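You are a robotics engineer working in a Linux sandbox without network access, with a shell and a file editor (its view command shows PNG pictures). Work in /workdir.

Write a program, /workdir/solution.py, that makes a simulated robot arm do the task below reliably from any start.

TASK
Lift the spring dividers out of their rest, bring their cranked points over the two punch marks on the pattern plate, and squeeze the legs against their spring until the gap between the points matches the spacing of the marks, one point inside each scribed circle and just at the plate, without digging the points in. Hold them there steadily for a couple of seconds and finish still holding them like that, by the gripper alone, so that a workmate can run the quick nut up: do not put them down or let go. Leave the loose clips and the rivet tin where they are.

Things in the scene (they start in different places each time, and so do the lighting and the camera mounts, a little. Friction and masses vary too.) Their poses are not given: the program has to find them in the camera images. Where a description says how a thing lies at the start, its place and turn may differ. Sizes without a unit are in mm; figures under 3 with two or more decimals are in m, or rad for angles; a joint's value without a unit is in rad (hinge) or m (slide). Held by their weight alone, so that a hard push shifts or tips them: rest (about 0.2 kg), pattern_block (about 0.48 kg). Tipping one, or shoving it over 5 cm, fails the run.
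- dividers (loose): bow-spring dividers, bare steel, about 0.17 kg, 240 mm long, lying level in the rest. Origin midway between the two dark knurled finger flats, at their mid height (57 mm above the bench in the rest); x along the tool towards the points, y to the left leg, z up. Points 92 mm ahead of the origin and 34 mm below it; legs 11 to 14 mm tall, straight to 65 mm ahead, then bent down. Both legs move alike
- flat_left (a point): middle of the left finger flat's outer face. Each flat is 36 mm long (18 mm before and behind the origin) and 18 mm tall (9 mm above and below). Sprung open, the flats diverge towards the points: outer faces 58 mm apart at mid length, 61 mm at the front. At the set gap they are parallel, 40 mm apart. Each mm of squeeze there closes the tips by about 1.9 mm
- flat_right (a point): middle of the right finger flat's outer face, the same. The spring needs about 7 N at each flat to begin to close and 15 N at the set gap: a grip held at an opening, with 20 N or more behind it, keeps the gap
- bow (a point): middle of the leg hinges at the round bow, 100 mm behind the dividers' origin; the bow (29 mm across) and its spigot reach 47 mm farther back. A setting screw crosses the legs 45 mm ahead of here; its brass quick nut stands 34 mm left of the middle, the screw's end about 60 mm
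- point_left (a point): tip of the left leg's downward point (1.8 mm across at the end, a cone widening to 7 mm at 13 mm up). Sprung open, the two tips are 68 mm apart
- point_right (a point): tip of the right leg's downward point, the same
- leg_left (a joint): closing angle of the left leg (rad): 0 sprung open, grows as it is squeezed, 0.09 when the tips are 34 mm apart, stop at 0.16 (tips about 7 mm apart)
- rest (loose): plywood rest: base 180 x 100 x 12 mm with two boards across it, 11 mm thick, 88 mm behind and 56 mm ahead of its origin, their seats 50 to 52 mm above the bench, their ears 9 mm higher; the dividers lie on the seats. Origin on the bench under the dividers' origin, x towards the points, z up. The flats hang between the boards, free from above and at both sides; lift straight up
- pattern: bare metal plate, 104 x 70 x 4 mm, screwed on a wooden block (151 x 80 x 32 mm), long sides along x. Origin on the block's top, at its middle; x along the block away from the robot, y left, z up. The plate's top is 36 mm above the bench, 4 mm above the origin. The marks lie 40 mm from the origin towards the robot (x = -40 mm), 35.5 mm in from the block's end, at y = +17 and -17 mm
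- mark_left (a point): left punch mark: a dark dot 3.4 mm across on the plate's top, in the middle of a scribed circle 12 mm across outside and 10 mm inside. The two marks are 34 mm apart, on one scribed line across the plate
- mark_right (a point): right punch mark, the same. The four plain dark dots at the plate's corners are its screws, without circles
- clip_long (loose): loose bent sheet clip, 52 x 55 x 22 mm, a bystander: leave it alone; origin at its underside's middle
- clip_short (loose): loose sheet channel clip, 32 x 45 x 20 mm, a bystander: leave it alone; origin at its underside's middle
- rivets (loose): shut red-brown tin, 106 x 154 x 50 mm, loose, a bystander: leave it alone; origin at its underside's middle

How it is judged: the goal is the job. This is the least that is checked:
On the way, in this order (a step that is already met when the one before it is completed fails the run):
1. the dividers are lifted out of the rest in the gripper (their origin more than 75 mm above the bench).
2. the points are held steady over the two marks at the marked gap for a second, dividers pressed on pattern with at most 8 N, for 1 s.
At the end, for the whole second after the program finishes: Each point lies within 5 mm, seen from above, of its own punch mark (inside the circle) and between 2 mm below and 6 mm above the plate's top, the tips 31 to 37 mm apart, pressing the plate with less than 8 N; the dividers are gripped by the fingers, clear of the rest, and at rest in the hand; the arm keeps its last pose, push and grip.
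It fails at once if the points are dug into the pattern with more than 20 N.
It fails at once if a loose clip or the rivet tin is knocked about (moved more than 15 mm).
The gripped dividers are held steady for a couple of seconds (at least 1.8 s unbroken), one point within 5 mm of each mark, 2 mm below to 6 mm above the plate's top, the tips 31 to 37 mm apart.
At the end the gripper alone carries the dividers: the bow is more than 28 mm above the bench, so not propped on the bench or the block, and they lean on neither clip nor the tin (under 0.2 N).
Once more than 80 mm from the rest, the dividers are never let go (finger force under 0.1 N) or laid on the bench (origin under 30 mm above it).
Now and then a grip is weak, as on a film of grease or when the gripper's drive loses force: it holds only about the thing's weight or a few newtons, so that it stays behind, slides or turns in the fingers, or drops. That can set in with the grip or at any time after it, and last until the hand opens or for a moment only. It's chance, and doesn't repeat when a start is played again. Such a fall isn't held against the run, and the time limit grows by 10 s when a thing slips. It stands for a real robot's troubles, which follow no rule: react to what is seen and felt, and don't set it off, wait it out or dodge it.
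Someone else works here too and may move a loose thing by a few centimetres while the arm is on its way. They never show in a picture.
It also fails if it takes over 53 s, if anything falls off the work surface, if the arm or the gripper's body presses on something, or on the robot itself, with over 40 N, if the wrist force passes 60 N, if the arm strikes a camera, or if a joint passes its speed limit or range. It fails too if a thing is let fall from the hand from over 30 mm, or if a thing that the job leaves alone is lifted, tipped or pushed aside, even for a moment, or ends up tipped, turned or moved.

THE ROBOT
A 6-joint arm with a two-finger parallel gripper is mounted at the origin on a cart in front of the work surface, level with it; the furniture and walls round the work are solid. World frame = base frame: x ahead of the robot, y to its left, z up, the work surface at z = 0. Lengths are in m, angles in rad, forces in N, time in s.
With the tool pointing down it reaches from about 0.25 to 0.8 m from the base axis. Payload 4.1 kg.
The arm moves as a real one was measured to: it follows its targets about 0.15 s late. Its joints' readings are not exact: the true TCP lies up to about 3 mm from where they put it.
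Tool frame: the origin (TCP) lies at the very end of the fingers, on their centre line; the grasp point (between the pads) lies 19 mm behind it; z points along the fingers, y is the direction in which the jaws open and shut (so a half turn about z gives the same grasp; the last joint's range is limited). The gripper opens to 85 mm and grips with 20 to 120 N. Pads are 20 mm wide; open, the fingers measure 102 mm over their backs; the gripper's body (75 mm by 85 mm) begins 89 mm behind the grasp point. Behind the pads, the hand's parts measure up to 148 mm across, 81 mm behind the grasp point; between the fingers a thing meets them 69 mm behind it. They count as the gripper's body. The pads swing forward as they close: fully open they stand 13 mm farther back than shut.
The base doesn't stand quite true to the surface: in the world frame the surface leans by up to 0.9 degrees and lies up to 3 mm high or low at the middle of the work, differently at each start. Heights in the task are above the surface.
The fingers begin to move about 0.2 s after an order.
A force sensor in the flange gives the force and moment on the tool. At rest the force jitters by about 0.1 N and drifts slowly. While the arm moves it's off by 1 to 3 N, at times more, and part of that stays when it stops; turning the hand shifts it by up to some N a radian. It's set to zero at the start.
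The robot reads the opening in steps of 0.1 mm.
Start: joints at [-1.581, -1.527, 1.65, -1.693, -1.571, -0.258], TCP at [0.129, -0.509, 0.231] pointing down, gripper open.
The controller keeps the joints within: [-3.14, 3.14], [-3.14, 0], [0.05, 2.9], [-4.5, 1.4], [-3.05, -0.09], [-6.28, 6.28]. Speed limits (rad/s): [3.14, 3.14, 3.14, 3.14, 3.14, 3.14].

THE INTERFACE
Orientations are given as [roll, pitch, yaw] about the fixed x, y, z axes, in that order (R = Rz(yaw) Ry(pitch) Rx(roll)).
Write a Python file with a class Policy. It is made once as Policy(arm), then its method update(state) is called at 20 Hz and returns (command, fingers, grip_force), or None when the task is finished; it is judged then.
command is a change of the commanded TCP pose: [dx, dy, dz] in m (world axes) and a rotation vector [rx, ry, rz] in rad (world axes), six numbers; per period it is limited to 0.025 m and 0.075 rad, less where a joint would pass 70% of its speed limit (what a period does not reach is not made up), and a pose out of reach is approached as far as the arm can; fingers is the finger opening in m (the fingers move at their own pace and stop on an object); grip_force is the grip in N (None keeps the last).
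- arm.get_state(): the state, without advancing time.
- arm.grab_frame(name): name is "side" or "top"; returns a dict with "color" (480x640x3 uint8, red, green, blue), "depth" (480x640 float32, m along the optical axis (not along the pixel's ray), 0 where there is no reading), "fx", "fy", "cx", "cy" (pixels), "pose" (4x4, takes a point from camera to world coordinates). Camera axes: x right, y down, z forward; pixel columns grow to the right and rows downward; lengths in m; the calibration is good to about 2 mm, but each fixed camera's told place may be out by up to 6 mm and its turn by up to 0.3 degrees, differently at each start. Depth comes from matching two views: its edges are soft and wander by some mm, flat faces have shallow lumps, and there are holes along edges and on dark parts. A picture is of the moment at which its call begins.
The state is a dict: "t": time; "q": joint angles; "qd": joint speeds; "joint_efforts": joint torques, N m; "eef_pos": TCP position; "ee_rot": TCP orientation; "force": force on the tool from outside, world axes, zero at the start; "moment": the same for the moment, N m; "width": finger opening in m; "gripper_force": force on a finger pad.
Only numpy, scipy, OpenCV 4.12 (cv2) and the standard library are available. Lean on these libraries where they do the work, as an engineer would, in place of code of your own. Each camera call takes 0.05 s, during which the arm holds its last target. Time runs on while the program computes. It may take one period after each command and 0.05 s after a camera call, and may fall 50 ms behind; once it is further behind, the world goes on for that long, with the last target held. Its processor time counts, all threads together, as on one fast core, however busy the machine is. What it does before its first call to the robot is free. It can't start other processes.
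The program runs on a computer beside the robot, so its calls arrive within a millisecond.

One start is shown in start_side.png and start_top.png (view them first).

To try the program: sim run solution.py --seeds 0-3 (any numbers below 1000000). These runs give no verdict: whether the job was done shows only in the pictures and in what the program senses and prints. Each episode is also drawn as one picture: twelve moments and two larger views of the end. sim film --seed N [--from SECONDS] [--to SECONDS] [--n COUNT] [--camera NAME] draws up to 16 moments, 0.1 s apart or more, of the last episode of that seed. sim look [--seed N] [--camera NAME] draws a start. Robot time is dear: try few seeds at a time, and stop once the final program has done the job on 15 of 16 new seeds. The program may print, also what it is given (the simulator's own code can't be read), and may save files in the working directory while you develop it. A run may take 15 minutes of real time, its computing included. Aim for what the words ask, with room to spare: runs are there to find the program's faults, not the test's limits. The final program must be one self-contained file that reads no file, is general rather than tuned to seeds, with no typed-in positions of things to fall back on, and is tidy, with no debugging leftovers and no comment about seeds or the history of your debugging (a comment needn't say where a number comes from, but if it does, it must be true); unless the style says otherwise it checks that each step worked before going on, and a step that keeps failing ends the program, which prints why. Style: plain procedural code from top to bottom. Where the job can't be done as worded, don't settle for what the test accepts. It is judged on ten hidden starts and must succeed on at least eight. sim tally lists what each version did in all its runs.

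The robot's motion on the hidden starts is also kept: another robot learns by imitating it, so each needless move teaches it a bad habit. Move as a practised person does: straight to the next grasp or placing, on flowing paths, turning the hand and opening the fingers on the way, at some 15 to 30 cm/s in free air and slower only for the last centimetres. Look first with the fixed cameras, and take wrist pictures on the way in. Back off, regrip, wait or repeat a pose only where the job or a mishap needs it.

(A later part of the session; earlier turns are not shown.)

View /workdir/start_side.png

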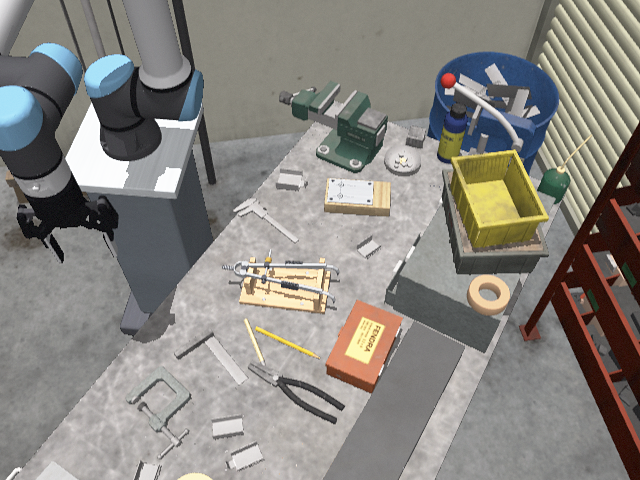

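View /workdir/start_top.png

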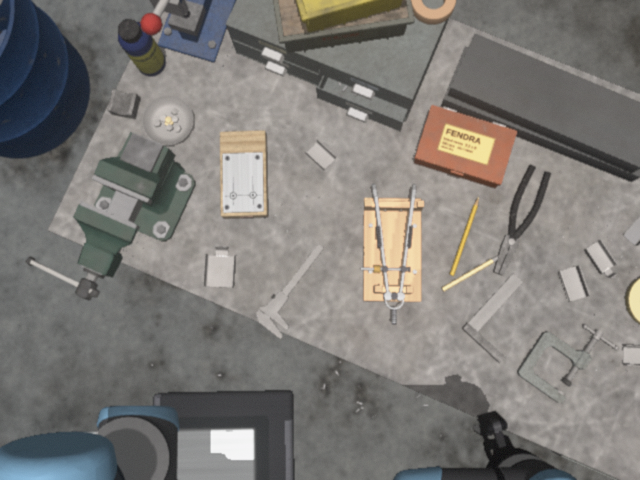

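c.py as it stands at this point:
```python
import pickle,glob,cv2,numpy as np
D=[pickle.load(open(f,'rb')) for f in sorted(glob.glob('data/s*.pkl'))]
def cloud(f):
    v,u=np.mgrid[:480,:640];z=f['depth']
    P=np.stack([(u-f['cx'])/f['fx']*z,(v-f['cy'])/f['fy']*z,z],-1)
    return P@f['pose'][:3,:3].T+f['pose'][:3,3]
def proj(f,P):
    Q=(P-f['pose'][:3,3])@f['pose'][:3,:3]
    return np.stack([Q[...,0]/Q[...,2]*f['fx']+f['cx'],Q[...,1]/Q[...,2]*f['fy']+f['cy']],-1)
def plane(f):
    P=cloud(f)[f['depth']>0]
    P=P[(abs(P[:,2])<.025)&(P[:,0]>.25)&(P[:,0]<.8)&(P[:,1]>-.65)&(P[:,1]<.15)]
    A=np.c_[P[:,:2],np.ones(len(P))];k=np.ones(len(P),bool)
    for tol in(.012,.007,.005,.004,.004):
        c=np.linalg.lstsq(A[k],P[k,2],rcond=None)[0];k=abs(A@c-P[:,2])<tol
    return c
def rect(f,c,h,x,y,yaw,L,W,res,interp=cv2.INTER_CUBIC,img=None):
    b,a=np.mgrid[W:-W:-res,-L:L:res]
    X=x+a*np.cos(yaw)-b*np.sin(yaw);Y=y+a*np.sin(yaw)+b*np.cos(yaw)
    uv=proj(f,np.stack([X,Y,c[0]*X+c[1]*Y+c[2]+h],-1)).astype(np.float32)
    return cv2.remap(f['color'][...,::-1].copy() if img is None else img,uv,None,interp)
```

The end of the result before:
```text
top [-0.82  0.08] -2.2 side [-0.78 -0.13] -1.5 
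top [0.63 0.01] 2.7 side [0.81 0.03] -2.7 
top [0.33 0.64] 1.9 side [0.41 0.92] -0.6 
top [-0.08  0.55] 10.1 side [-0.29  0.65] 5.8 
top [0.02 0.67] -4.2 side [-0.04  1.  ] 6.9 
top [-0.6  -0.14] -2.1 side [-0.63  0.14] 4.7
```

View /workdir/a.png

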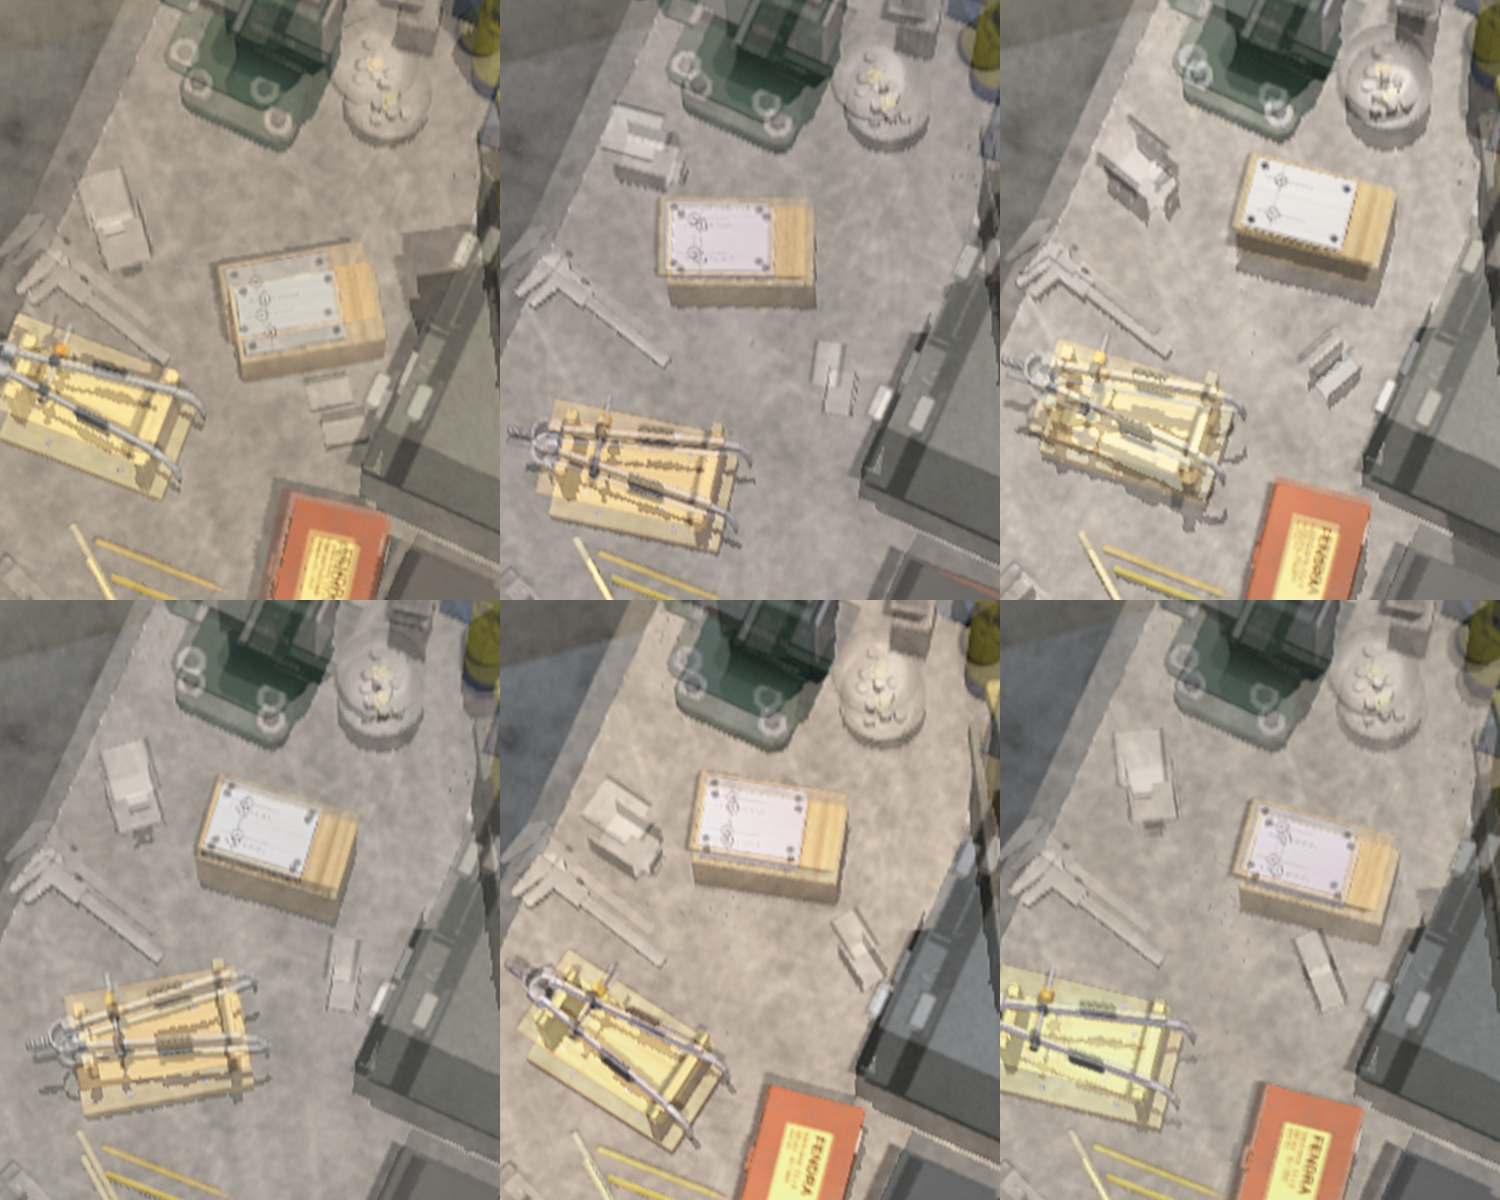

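```bash
cd /workdir; cat >> c.py <<'E'
def hmap(f,c,res=.003):
    P=cloud(f)[f['depth']>0];h=P[:,2]-(P[:,:2]@c[:2]+c[2])
    i=np.round((P[:,0]-.15)/res).astype(int);j=np.round((P[:,1]+.75)/res).astype(int)
    n=int(.75/res),int(1./res);k=(i>=0)&(j>=0)&(i<n[0])&(j<n[1])
    H=np.zeros(n,np.float32);np.maximum.at(H,(i[k],j[k]),h[k]);return H
def search(H,draw,res=.003):
    best=(1e9,)
    H=np.clip(H,0,.08)
    a,b=np.mgrid[-55:56,-55:56]*res
    for yaw in np.radians(np.arange(-48,49,3)):
        x=a*np.cos(yaw)+b*np.sin(yaw);y=-a*np.sin(yaw)+b*np.cos(yaw)
        T,M=draw(x*1000,abs(y)*1000)
        s=cv2.matchTemplate(H,cv2.GaussianBlur((T/1000).astype(np.float32),(0,0),.8),cv2.TM_SQDIFF,mask=M.astype(np.float32))/M.sum()
        m,_,l,_=cv2.minMaxLoc(s)
        if m<best[0]:best=(m,.15+(l[1]+55)*res,-.75+(l[0]+55)*res,yaw)
    return best
def blk(x,y): return 35.*((abs(x)<76)&(y<41)),(abs(x)<95)&(y<60)
def rst(x,y):
    T=12.*((x>-110)&(x<70)&(y<50))
    T[(abs(x-56)<6)&(y<48)]=52;T[(abs(x+88)<6)&(y<32)]=52
    T[(x>-100)&(x<85)&(abs(y-(11+(x+100)*.125))<5)]=55
    T[(x>-147)&(x<-95)&(y<6)]=50
    return T,(x>-150)&(x<100)&(y<55)
E
cat > v4.py <<'E'
from c import *
def avg(h,draw,L,W,res=.00025):
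    ims=[];poses=[]
    for d in D:
        f=d['top'][0];c=plane(f);b=search(hmap(f,c),draw);print(np.round(b,4))
        img=np.mean([g['color'][...,::-1] for g in d['top']],0).astype(np.float32)
        im=rect(f,c,h,*b[1:],L,W,res,img=img)
        if ims:
            w=np.eye(2,3,dtype=np.float32)
            for g in(41,5):
              _,w=cv2.findTransformECC(ims[0][...,1].copy(),im[...,1].copy(),w,cv2.MOTION_EUCLIDEAN,(3,60,1e-5),None,g)
            im=cv2.warpAffine(im,w,im.shape[1::-1],flags=cv2.INTER_LINEAR|cv2.WARP_INVERSE_MAP)
        ims.append(im)
    return ims
D[:]=D[1:]+D[:1]
a=avg(.036,blk,.09,.05);b=avg(.057,rst,.16,.07)
cv2.imwrite('a.png',np.mean(a,0));cv2.imwrite('b.png',np.vstack([np.mean(b,0),b[0],b[4]]))
E
python3 v4.py
```

View /workdir/a.png

View /workdir/b.png

```text
[ 0.     0.537 -0.183  0.   ]
[ 0.      0.618  -0.156  -0.2618]
[ 0.      0.582  -0.177  -0.3142]
[ 0.      0.57   -0.168  -0.1571]
[ 0.      0.615  -0.201  -0.2094]
[ 0.      0.6    -0.24    0.1571]
[ 1.000e-04  4.500e-01 -4.200e-01 -2.094e-01]
[ 1.000e-04  4.440e-01 -3.660e-01 -3.142e-01]
[ 1.000e-04  4.770e-01 -3.810e-01  1.571e-01]
[ 1.00e-04  4.32e-01 -3.99e-01 -5.76e-01]
[ 1.000e-04  3.930e-01 -3.900e-01 -2.618e-01]
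[ 1.000e-04  3.990e-01 -3.480e-01 -3.665e-01]
[ WARN:0@9.265] global loadsave.cpp:1063 imwrite_ Unsupported depth image for selected encoder is fallbacked to CV_8U.
```

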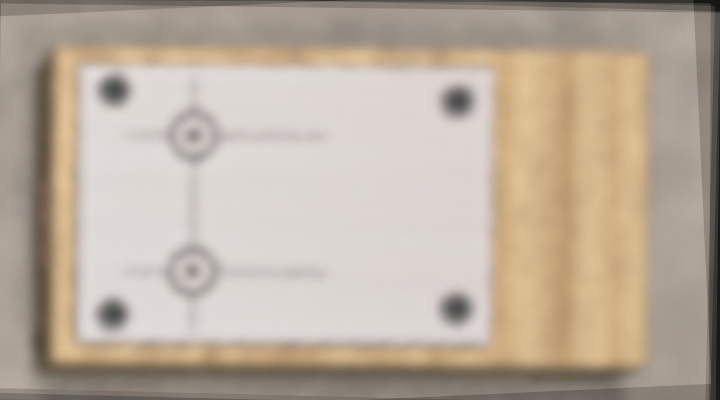

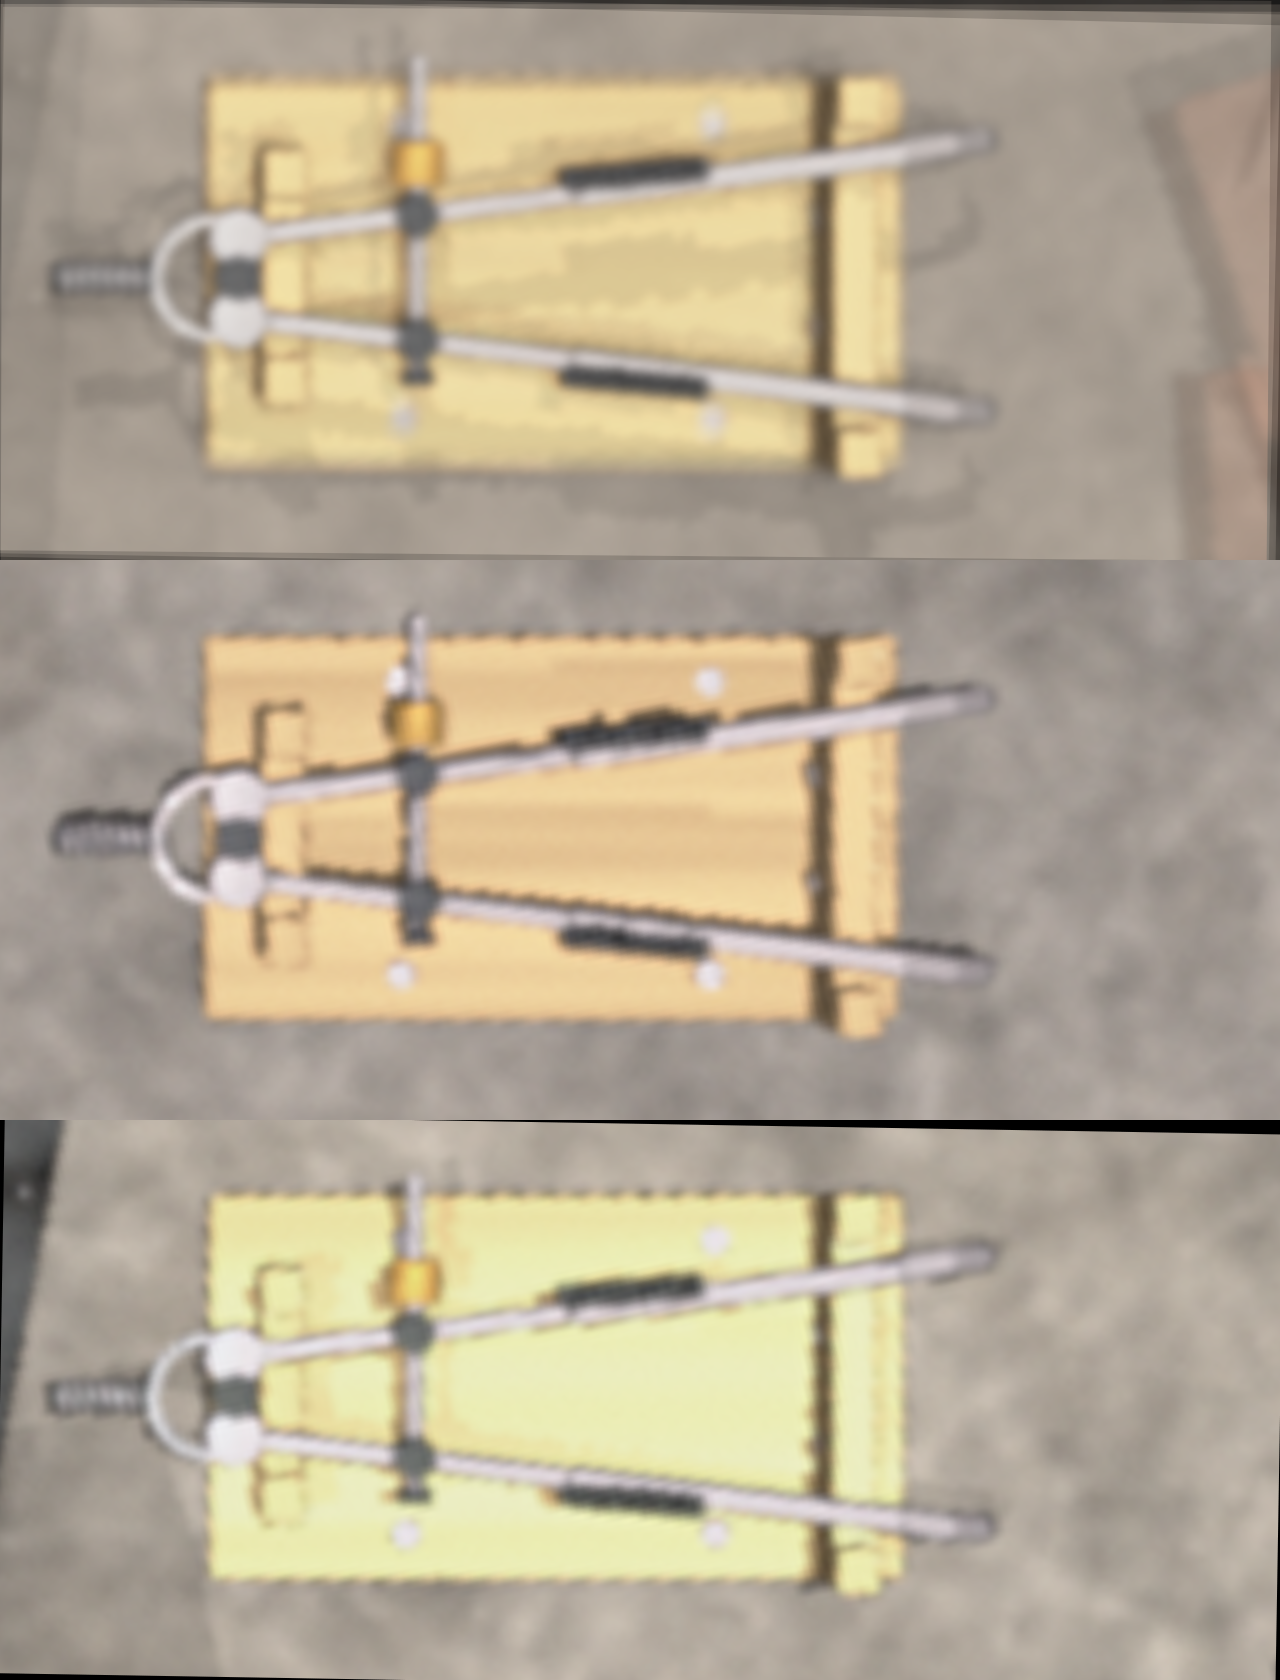

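```bash
cd /workdir; mkdir -p log; (echo "import pickle,cv2,numpy as np,os"; sed -n '3,$p' c.py; cat <<'E'
from scipy.spatial.transform import Rotation as Ro
from scipy.optimize import minimize
def refine(f,c,h,b,pts,w):
    g=cv2.GaussianBlur(f['color'].astype(np.float32)[...,0],(0,0),1.0)
    from scipy.ndimage import map_coordinates
    def cost(p):
        X=p[0]/1e3+pts[:,0]*np.cos(p[2]/100)-pts[:,1]*np.sin(p[2]/100);Y=p[1]/1e3+pts[:,0]*np.sin(p[2]/100)+pts[:,1]*np.cos(p[2]/100)
        uv=proj(f,np.c_[X,Y,c[0]*X+c[1]*Y+c[2]+h]);return w@map_coordinates(g,uv.T[::-1],order=1)
    p0=np.array([b[1]*1e3,b[2]*1e3,b[3]*100])
    p0=min((p0+[i,j,k] for i in range(-6,7,3) for j in range(-6,7,3) for k in(-3,0,3)),key=cost)
    return minimize(cost,p0,method='Nelder-Mead',options=dict(initial_simplex=p0+np.r_[np.zeros((1,3)),np.eye(3)*2],xatol=.05)).x/[1e3,1e3,100]
def job(arm,log):
    st=arm.get_state();cp=st['eef_pos'].copy();cR=Ro.from_euler('xyz',st['ee_rot']);fw=[.085]
    def snap(tag):
        for k in('top','side'):
            s=arm.get_state();log['fr'].append((tag,k,s,arm.grab_frame(k)))
    snap('start')
    f=log['fr'][0][3];c=plane(f);H=hmap(f,c)
    dp=np.array([(-99.5,0),(-55,15.7),(-55,-15.7)]+[(x,s*(26+x*.09)) for x in(-16,-8,0,8,16) for s in(1,-1)])/1e3
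    d=refine(f,c,.064,search(H,rst),dp,np.r_[3,3,3,np.ones(10)])
    p=refine(f,c,.036,search(H,blk),np.array([(-60,28),(-60,-28),(26,26),(26,-26)])/1e3,np.ones(4))
    log['d']=d;log['p']=p;print(d,p)
    def move(P,yaw,T):
        nonlocal cp,cR
        p0,R0=cp,cR;R1=Ro.from_euler('xyz',[np.pi,0,yaw]);rv=(R1*R0.inv()).as_rotvec();n=int(T*20)
        for i in range(1,n+1):
            s=i/n;s=s*s*(3-2*s);q=p0+(np.array(P)-p0)*s;R=Ro.from_rotvec(rv*s)*R0
            cmd=np.r_[q-cp,(R*cR.inv()).as_rotvec()];cp,cR=q,R
            yield cmd,fw[0],60
    def wait(T):
        for i in range(int(T*20)): yield np.zeros(6),fw[0],60
    z=c[0]*(d[0]-.5)+c[1]*(d[1]+.25)
    yield from move([d[0],d[1],.12],d[2],2);yield from wait(.3);snap('above')
    yield from move([d[0],d[1],z+.04],d[2],1);yield from wait(.5);snap('down')
    fw[0]=.04;yield from wait(1.5);snap('grip')
    yield from move([d[0],d[1],.11],d[2],.8);yield from wait(.7);snap('lift')
    g=p[:2]-.132*np.array([np.cos(p[2]),np.sin(p[2])])
    z=c[0]*(p[0]-.5)+c[1]*(p[1]+.25)
    yield from move([(g[0]+d[0])/2,(g[1]+d[1])/2,.11],(p[2]+d[2])/2,.8);yield from wait(.3);snap('mid')
    yield from move([*g,z+.07],p[2],1);yield from wait(.7);snap('hover')
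    f0=arm.get_state()['force'][2];n=0
    for i in range(140):
        cp=cp-[0,0,.00025];yield np.r_[0,0,-.00025,0,0,0],.04,60
        if abs(arm.get_state()['force'][2]-f0)>3:break
    yield from wait(1);snap('touch')
    yield from move(cp+[0,0,.003],p[2],.5);yield from wait(1);snap('off')
class Policy:
    def __init__(s,arm): s.log={'fr':[],'st':[]};s.g=job(arm,s.log)
    def update(s,st):
        r=next(s.g,None);s.log['st'].append((st,r))
        if r is None: pickle.dump(s.log,open('/workdir/log/p_%.3f.pkl'%s.log['d'][0],'wb'))
        return r
E
) > proto.py; sim run proto.py --seeds 0-2; ls log pics
```

```text
seed 0: ran (21.7 s, 0.4 s of it while the program computed)
  peaks (forces smoothed over 0.04 s; joint_speed as a share of its limit): {'wrist_N': 23.85, 'joint_speed': 0.21}
  printed:
    [ 0.47570639 -0.37759965  0.17423146] [ 0.58172877 -0.17911213 -0.30343148]
seed 1: ran (21.65 s, 0.35 s of it while the program computed)
  peaks (forces smoothed over 0.04 s; joint_speed as a share of its limit): {'wrist_N': 34.26, 'joint_speed': 0.15}
  printed:
    [ 0.39821113 -0.34424405 -0.35538171] [ 0.59961935 -0.24067565  0.1723082 ]
seed 2: ran (19.44 s, 0.44 s of it while the program computed)
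  peaks (forces smoothed over 0.04 s; joint_speed as a share of its limit): {'wrist_N': 27.41, 'joint_speed': 0.16}; upsets: ['pattern_block was moved 19 mm at 9.1 s']
  printed:
    [ 0.4444269  -0.36656992 -0.30753371] [ 0.6172394  -0.15523458 -0.26318788]
seed 0 drawn, picture: /workdir/pics/film_9_0.png
seed 1 drawn, picture: /workdir/pics/film_9_1.png
seed 2 drawn, picture: /workdir/pics/film_9_2.png
3 run
log:
p_0.398.pkl
p_0.444.pkl
p_0.476.pkl

pics:
film_9_0.png
film_9_1.png
film_9_2.png
```

View /workdir/pics/film_9_0.png

```bash
cd /workdir; python3 -c "import matplotlib" ; cat > v5.py <<'E'
from c import *
import sys
rows=[]
for fn in sorted(glob.glob('log/p_*.pkl')):
    L=pickle.load(open(fn,'rb'))
    r=[]
    for tag,k,s,f in L['fr']:
        if tag in sys.argv[1:]:
            u,v=proj(f,s['eef_pos']).astype(int)
            x0,y0=(u-60,v-90) if k=='top' else (u-60,v-80)
            r.append(cv2.resize(f['color'][y0:y0+(160 if 1 else 0),x0:x0+120,::-1],None,fx=4,fy=4,interpolation=cv2.INTER_CUBIC))
    rows.append(np.hstack(r))
cv2.imwrite('a.png',np.vstack(rows))
L=pickle.load(open('log/p_0.476.pkl','rb'))
for s,r in L['st'][60::3]: print('%.2f'%s['t'],(s['eef_pos']*1e3).round(1),s['force'].round(2),s['moment'].round(3),round(s['width']*1e3,1),round(s['gripper_force'],1))
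E
python3 v5.py lift hover
```

View /workdir/a.png

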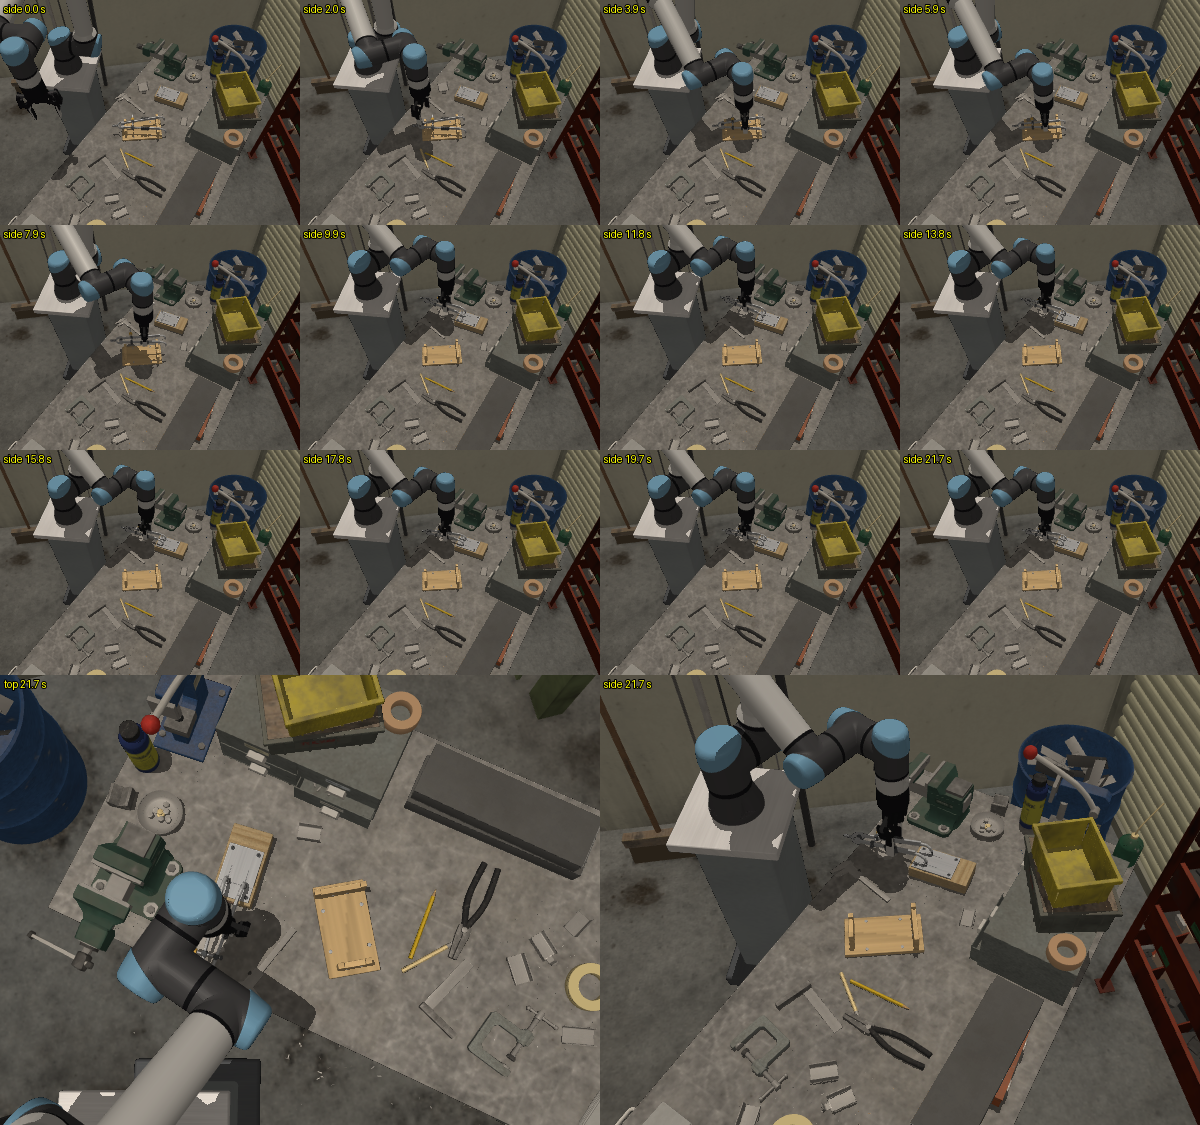

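```text
3.60 [ 475.8 -377.7   72.7] [-8.43 -4.86 -0.66] [-0.175  0.265  0.071] 85.0 0.0
3.75 [ 475.7 -377.6   56.3] [-7.91 -4.67 -0.51] [-0.162  0.265  0.081] 85.0 0.0
3.90 [ 475.7 -377.5   44.4] [-7.72 -5.19 -0.7 ] [-0.166  0.263  0.076] 85.0 0.0
4.05 [ 475.6 -377.5   39.7] [-7.96 -4.59 -0.07] [-0.149  0.278  0.074] 85.0 0.0
4.20 [ 475.7 -377.6   38.9] [-7.9 -4.5  0.4] [-0.155  0.262  0.068] 85.0 0.0
4.35 [ 475.7 -377.6   38.8] [-7.81 -4.74  0.37] [-0.155  0.265  0.073] 85.0 0.0
4.60 [ 475.7 -377.6   38.8] [-7.7  -4.44  0.16] [-0.154  0.264  0.074] 85.0 0.0
4.75 [ 475.7 -377.6   38.8] [-7.74 -4.82  0.28] [-0.162  0.261  0.075] 79.0 0.0
4.90 [ 475.9 -377.8   39. ] [-9.02 -4.02 15.88] [ 0.133  0.437 -0.039] 56.7 9.3
5.05 [ 477.  -378.8   41.1] [-7.29 -3.38 23.45] [ 0.251 -0.091 -0.02 ] 40.5 16.8
5.20 [ 477.  -378.8   41.1] [-7.08 -3.61 22.75] [ 0.163 -0.144 -0.011] 40.3 16.8
5.35 [ 477.  -378.8   41.1] [-6.74 -3.39 23.37] [ 0.157 -0.132 -0.019] 40.3 16.8
5.50 [ 477.  -378.8   41.1] [-7.06 -3.72 22.7 ] [ 0.16 -0.14 -0.02] 40.3 16.8
5.65 [ 477.  -378.8   41.1] [-7.06 -3.57 23.14] [ 0.16  -0.13  -0.025] 40.3 16.8
5.80 [ 477.  -378.8   41.1] [-6.97 -3.59 22.85] [ 0.16  -0.124 -0.012] 40.3 16.8
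5.95 [ 477.  -378.8   41.1] [-6.8  -3.73 22.93] [ 0.164 -0.135 -0.014] 40.3 16.8
6.20 [ 476.9 -378.7   41.2] [-5.32 -4.68 18.28] [-0.179 -0.558 -0.008] 40.3 15.8
6.35 [ 475.6 -377.5   43.8] [-7.99 -4.69 -2.45] [-0.15   0.284  0.064] 40.2 14.2
6.50 [ 475.6 -377.5   56.8] [-8.67 -4.93 -2.74] [-0.18   0.263  0.075] 40.2 14.2
6.65 [ 475.7 -377.6   75.2] [-7.33 -5.01 -2.44] [-0.173  0.261  0.067] 40.2 14.2
6.80 [ 475.8 -377.7   93.3] [-8.27 -4.88 -1.91] [-0.16   0.283  0.066] 40.2 14.2
6.95 [ 475.8 -377.7  105.7] [-8.22 -4.83 -1.06] [-0.178  0.267  0.077] 40.2 14.2
7.10 [ 475.7 -377.6  109.3] [-8.   -4.45 -1.94] [-0.162  0.271  0.077] 40.2 14.2
7.25 [ 475.7 -377.5  109.8] [-7.99 -4.69 -2.39] [-0.17   0.269  0.06 ] 40.2 14.2
7.40 [ 475.6 -377.5  109.8] [-7.81 -4.8  -2.12] [-0.172  0.264  0.068] 40.2 14.2
7.55 [ 475.6 -377.5  109.8] [-7.91 -4.7  -1.98] [-0.171  0.27   0.076] 40.2 14.2
7.80 [ 475.6 -377.3  109.8] [-7.51 -4.98 -2.13] [-0.247  0.247  0.075] 40.2 14.2
7.95 [ 474.9 -369.3  109.8] [-8.13 -5.81 -1.36] [-0.337  0.27   0.075] 40.2 14.2
8.10 [ 473.2 -347.1  109.8] [-7.48 -5.09 -1.21] [-0.254  0.246  0.069] 40.2 14.2
8.25 [ 470.8 -316.3  109.9] [-7.36 -5.09 -1.58] [-0.15   0.258  0.065] 40.2 14.2
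8.40 [ 468.3 -286.1  110. ] [-7.55 -3.72 -0.95] [-0.035  0.26   0.06 ] 40.2 14.2
8.55 [ 466.4 -265.7  110. ] [-7.47 -2.81 -1.91] [0.045 0.264 0.052] 40.2 14.2
8.70 [ 465.8 -259.6  110. ] [-7.3  -3.58 -1.64] [-0.081  0.25   0.053] 40.2 14.2
8.95 [ 465.7 -258.6  109.9] [-7.52 -3.65 -1.59] [-0.14   0.245  0.052] 40.2 14.2
9.10 [ 465.4 -256.   108.9] [-7.51 -4.31 -1.6 ] [-0.231  0.235  0.066] 40.2 14.2
9.25 [ 464.5 -244.   105. ] [-7.04 -4.18 -1.11] [-0.211  0.228  0.054] 40.2 14.2
9.40 [ 462.9 -223.2   98.1] [-7.85 -3.91 -0.67] [-0.161  0.241  0.055] 40.2 14.2
9.55 [ 460.8 -197.8   89.8] [-6.64 -2.89 -1.98] [-0.101  0.237  0.044] 40.2 14.2
9.70 [ 458.7 -172.7   81.4] [-6.39 -2.25 -1.85] [-0.047  0.213  0.042] 40.2 14.2
9.85 [ 456.9 -152.6   74.8] [-6.45 -1.83 -1.2 ] [0.011 0.212 0.041] 40.2 14.2
10.00 [ 455.9 -142.2   71.3] [-6.48 -1.67 -2.09] [-0.008  0.22   0.037] 40.2 14.2
10.15 [ 455.7 -139.9   70.6] [-6.09 -1.86 -1.59] [-0.056  0.198  0.041] 40.2 14.2
10.30 [ 455.7 -139.7   70.5] [-6.11 -2.46 -1.37] [-0.075  0.207  0.045] 40.2 14.2
10.45 [ 455.7 -139.6   70.5] [-6.17 -2.21 -1.6 ] [-0.08   0.201  0.042] 40.2 14.2
10.60 [ 455.7 -139.6   70.5] [-5.86 -2.18 -1.17] [-0.08   0.206  0.04 ] 40.2 14.2
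10.85 [ 455.7 -139.6   70.3] [-6.26 -2.25 -1.52] [-0.075  0.198  0.043] 40.2 14.2
11.00 [ 455.7 -139.6   69.6] [-5.9  -2.11 -1.83] [-0.067  0.197  0.033] 40.2 14.2
11.15 [ 455.7 -139.6   68.9] [-6.47 -2.19 -1.88] [-0.079  0.215  0.045] 40.2 14.2
11.30 [ 455.7 -139.6   68.2] [-6.61 -2.32 -1.49] [-0.086  0.214  0.033] 40.2 14.2
11.45 [ 455.7 -139.6   67.4] [-6.67 -2.09 -1.73] [-0.074  0.22   0.038] 40.2 14.2
11.60 [ 455.7 -139.6   66.7] [-6.62 -1.99 -1.43] [-0.069  0.22   0.041] 40.2 14.2
11.75 [ 455.7 -139.6   65.9] [-6.2  -2.4  -1.31] [-0.074  0.208  0.037] 40.2 14.2
11.90 [ 455.7 -139.6   65.2] [-5.93 -2.13 -1.54] [-0.077  0.196  0.039] 40.2 14.2
12.05 [ 455.7 -139.6   64.4] [-6.38 -2.05 -1.67] [-0.078  0.198  0.033] 40.2 14.2
12.20 [ 455.7 -139.6   63.7] [-6.06 -2.03 -1.25] [-0.071  0.199  0.042] 40.2 14.2
12.35 [ 455.7 -139.6   62.9] [-6.23 -1.76 -1.37] [-0.05   0.208  0.05 ] 40.2 14.2
12.50 [ 455.7 -139.6   62.2] [-6.08 -1.78 -1.07] [-0.059  0.207  0.042] 40.2 14.2
12.65 [ 455.7 -139.6   61.4] [-6.13 -1.76 -1.1 ] [-0.066  0.203  0.038] 40.2 14.2
12.80 [ 455.7 -139.6   60.7] [-6.17 -1.51 -1.15] [-0.061  0.199  0.046] 40.2 14.2
12.95 [ 455.7 -139.6   59.9] [-6.36 -2.08 -1.23] [-0.07   0.206  0.041] 40.2 14.2
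13.10 [ 455.7 -139.6   59.2] [-6.04 -1.82 -1.46] [-0.068  0.196  0.042] 40.2 14.2
13.25 [ 455.7 -139.6   58.4] [-6.3  -2.06 -1.14] [-0.07   0.219  0.052] 40.2 14.2
13.40 [ 455.7 -139.6   57.7] [-6.65 -2.06 -1.21] [-0.07   0.221  0.038] 40.2 14.2
13.55 [ 455.7 -139.6   56.9] [-6.66 -1.77 -1.24] [-0.066  0.213  0.043] 40.2 14.2
13.70 [ 455.7 -139.6   56.2] [-6.44 -2.04 -0.66] [-0.093  0.189  0.047] 40.2 14.2
13.85 [ 455.8 -139.7   55.5] [-6.63 -1.84  0.39] [-0.087  0.149  0.047] 40.2 14.2
14.00 [ 455.8 -139.7   54.8] [-6.68 -1.54  0.83] [-0.083  0.121  0.048] 40.2 14.2
14.15 [ 455.8 -139.7   54.1] [-6.85 -1.34  0.63] [-0.074  0.128  0.042] 40.2 14.1
14.30 [ 455.8 -139.7   53.3] [-6.71 -1.59  0.84] [-0.079  0.144  0.054] 40.2 14.1
14.45 [ 455.8 -139.7   52.6] [-6.91 -2.    0.7 ] [-0.087  0.142  0.04 ] 40.2 14.1
14.60 [ 455.8 -139.7   51.8] [-6.61 -1.69  0.72] [-0.088  0.121  0.043] 40.2 14.1
14.75 [ 455.8 -139.7   51.1] [-6.84 -2.09  0.55] [-0.091  0.129  0.042] 40.2 14.1
14.90 [ 455.8 -139.7   50.3] [-6.79 -2.13  0.48] [-0.087  0.121  0.036] 40.2 14.0
15.05 [ 455.8 -139.7   49.6] [-6.67 -2.11  0.86] [-0.094  0.135  0.04 ] 40.2 14.0
15.20 [ 455.8 -139.7   48.8] [-6.94 -2.25  0.72] [-0.087  0.135  0.043] 40.2 14.0
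15.35 [ 455.8 -139.7   48.1] [-6.68 -2.3   0.71] [-0.097  0.135  0.044] 40.2 14.0
15.50 [ 455.8 -139.7   47.3] [-6.69 -2.27  0.54] [-0.081  0.15   0.034] 40.2 14.0
15.65 [ 455.8 -139.7   46.6] [-6.21 -2.35  0.36] [-0.092  0.121  0.041] 40.2 14.0
15.80 [ 455.8 -139.7   45.8] [-6.47 -1.74  0.25] [-0.092  0.121  0.048] 40.2 14.0
15.95 [ 455.8 -139.7   45.1] [-6.56 -1.45  0.51] [-0.08   0.127  0.039] 40.2 14.0
16.10 [ 455.8 -139.7   44.3] [-6.25 -1.58  0.74] [-0.077  0.124  0.044] 40.2 14.0
16.25 [ 455.8 -139.7   43.6] [-6.54 -1.88  0.55] [-0.08   0.134  0.048] 40.2 14.0
16.40 [ 455.8 -139.7   42.8] [-7.11 -2.05  0.44] [-0.088  0.136  0.052] 40.2 14.0
16.55 [ 455.8 -139.7   42.1] [-6.72 -1.47  0.54] [-0.079  0.131  0.048] 40.2 14.0
16.70 [ 455.8 -139.7   41.3] [-6.77 -1.66  0.37] [-0.073  0.144  0.045] 40.2 14.0
16.85 [ 455.8 -139.7   40.6] [-6.66 -1.62  0.44] [-0.079  0.134  0.046] 40.2 14.0
17.00 [ 455.8 -139.7   39.8] [-6.5  -2.15  0.45] [-0.094  0.126  0.04 ] 40.2 14.0
17.15 [ 455.8 -139.7   39.1] [-6.91 -2.06  0.58] [-0.085  0.126  0.045] 40.2 14.0
17.30 [ 455.8 -139.7   38.3] [-6.82 -2.14  0.37] [-0.079  0.129  0.041] 40.2 14.0
17.45 [ 455.8 -139.7   37.6] [-6.79 -2.22  0.41] [-0.107  0.134  0.044] 40.2 14.0
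17.60 [ 455.8 -139.7   36.8] [-6.84 -2.36 -0.24] [-0.119  0.142  0.041] 40.2 14.0
17.75 [ 455.8 -139.7   36.1] [-6.95 -1.93 -0.02] [-0.096  0.152  0.038] 40.2 14.0
17.90 [ 455.8 -139.7   35.7] [-6.89 -1.67  0.26] [-0.092  0.142  0.036] 40.2 14.0
18.05 [ 455.8 -139.7   35.6] [-6.73 -1.85  0.31] [-0.086  0.131  0.046] 40.2 14.0
18.20 [ 455.8 -139.7   35.6] [-6.77 -1.7   0.23] [-0.092  0.136  0.043] 40.2 14.0
18.35 [ 455.8 -139.7   35.6] [-6.79 -1.84  0.16] [-0.086  0.134  0.048] 40.2 14.0
18.50 [ 455.8 -139.7   35.6] [-6.87 -2.05  0.41] [-0.091  0.136  0.041] 40.2 14.0
18.65 [ 455.8 -139.7   35.6] [-6.7  -1.68  0.08] [-0.085  0.144  0.045] 40.2 14.0
18.90 [ 455.8 -139.7   35.6] [-6.74 -1.88  0.07] [-0.097  0.135  0.045] 40.2 14.0
19.05 [ 455.7 -139.7   36. ] [-6.02 -2.24 -0.61] [-0.11   0.094  0.032] 40.2 14.0
19.20 [ 455.7 -139.6   37.1] [-6.39 -1.96 -1.52] [-0.062  0.217  0.045] 40.2 14.0
19.35 [ 455.7 -139.6   38.1] [-6.54 -1.96 -2.03] [-0.079  0.223  0.033] 40.2 14.0
19.50 [ 455.7 -139.6   38.4] [-6.57 -1.9  -1.9 ] [-0.08   0.227  0.038] 40.2 14.0
19.65 [ 455.6 -139.6   38.4] [-6.37 -1.89 -1.88] [-0.063  0.218  0.041] 40.2 14.0
19.80 [ 455.7 -139.6   38.5] [-6.28 -1.49 -1.82] [-0.064  0.221  0.044] 40.2 14.0
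19.95 [ 455.7 -139.6   38.5] [-6.48 -1.91 -1.78] [-0.069  0.216  0.04 ] 40.2 14.0
20.10 [ 455.6 -139.6   38.4] [-6.54 -1.87 -1.74] [-0.062  0.207  0.037] 40.2 14.0
20.25 [ 455.6 -139.6   38.4] [-6.34 -1.74 -1.83] [-0.063  0.218  0.038] 40.2 14.0
Traceback (most recent call last):
  File "<string>", line 1, in <module>
    import matplotlib
ModuleNotFoundError: No module named 'matplotlib'
```

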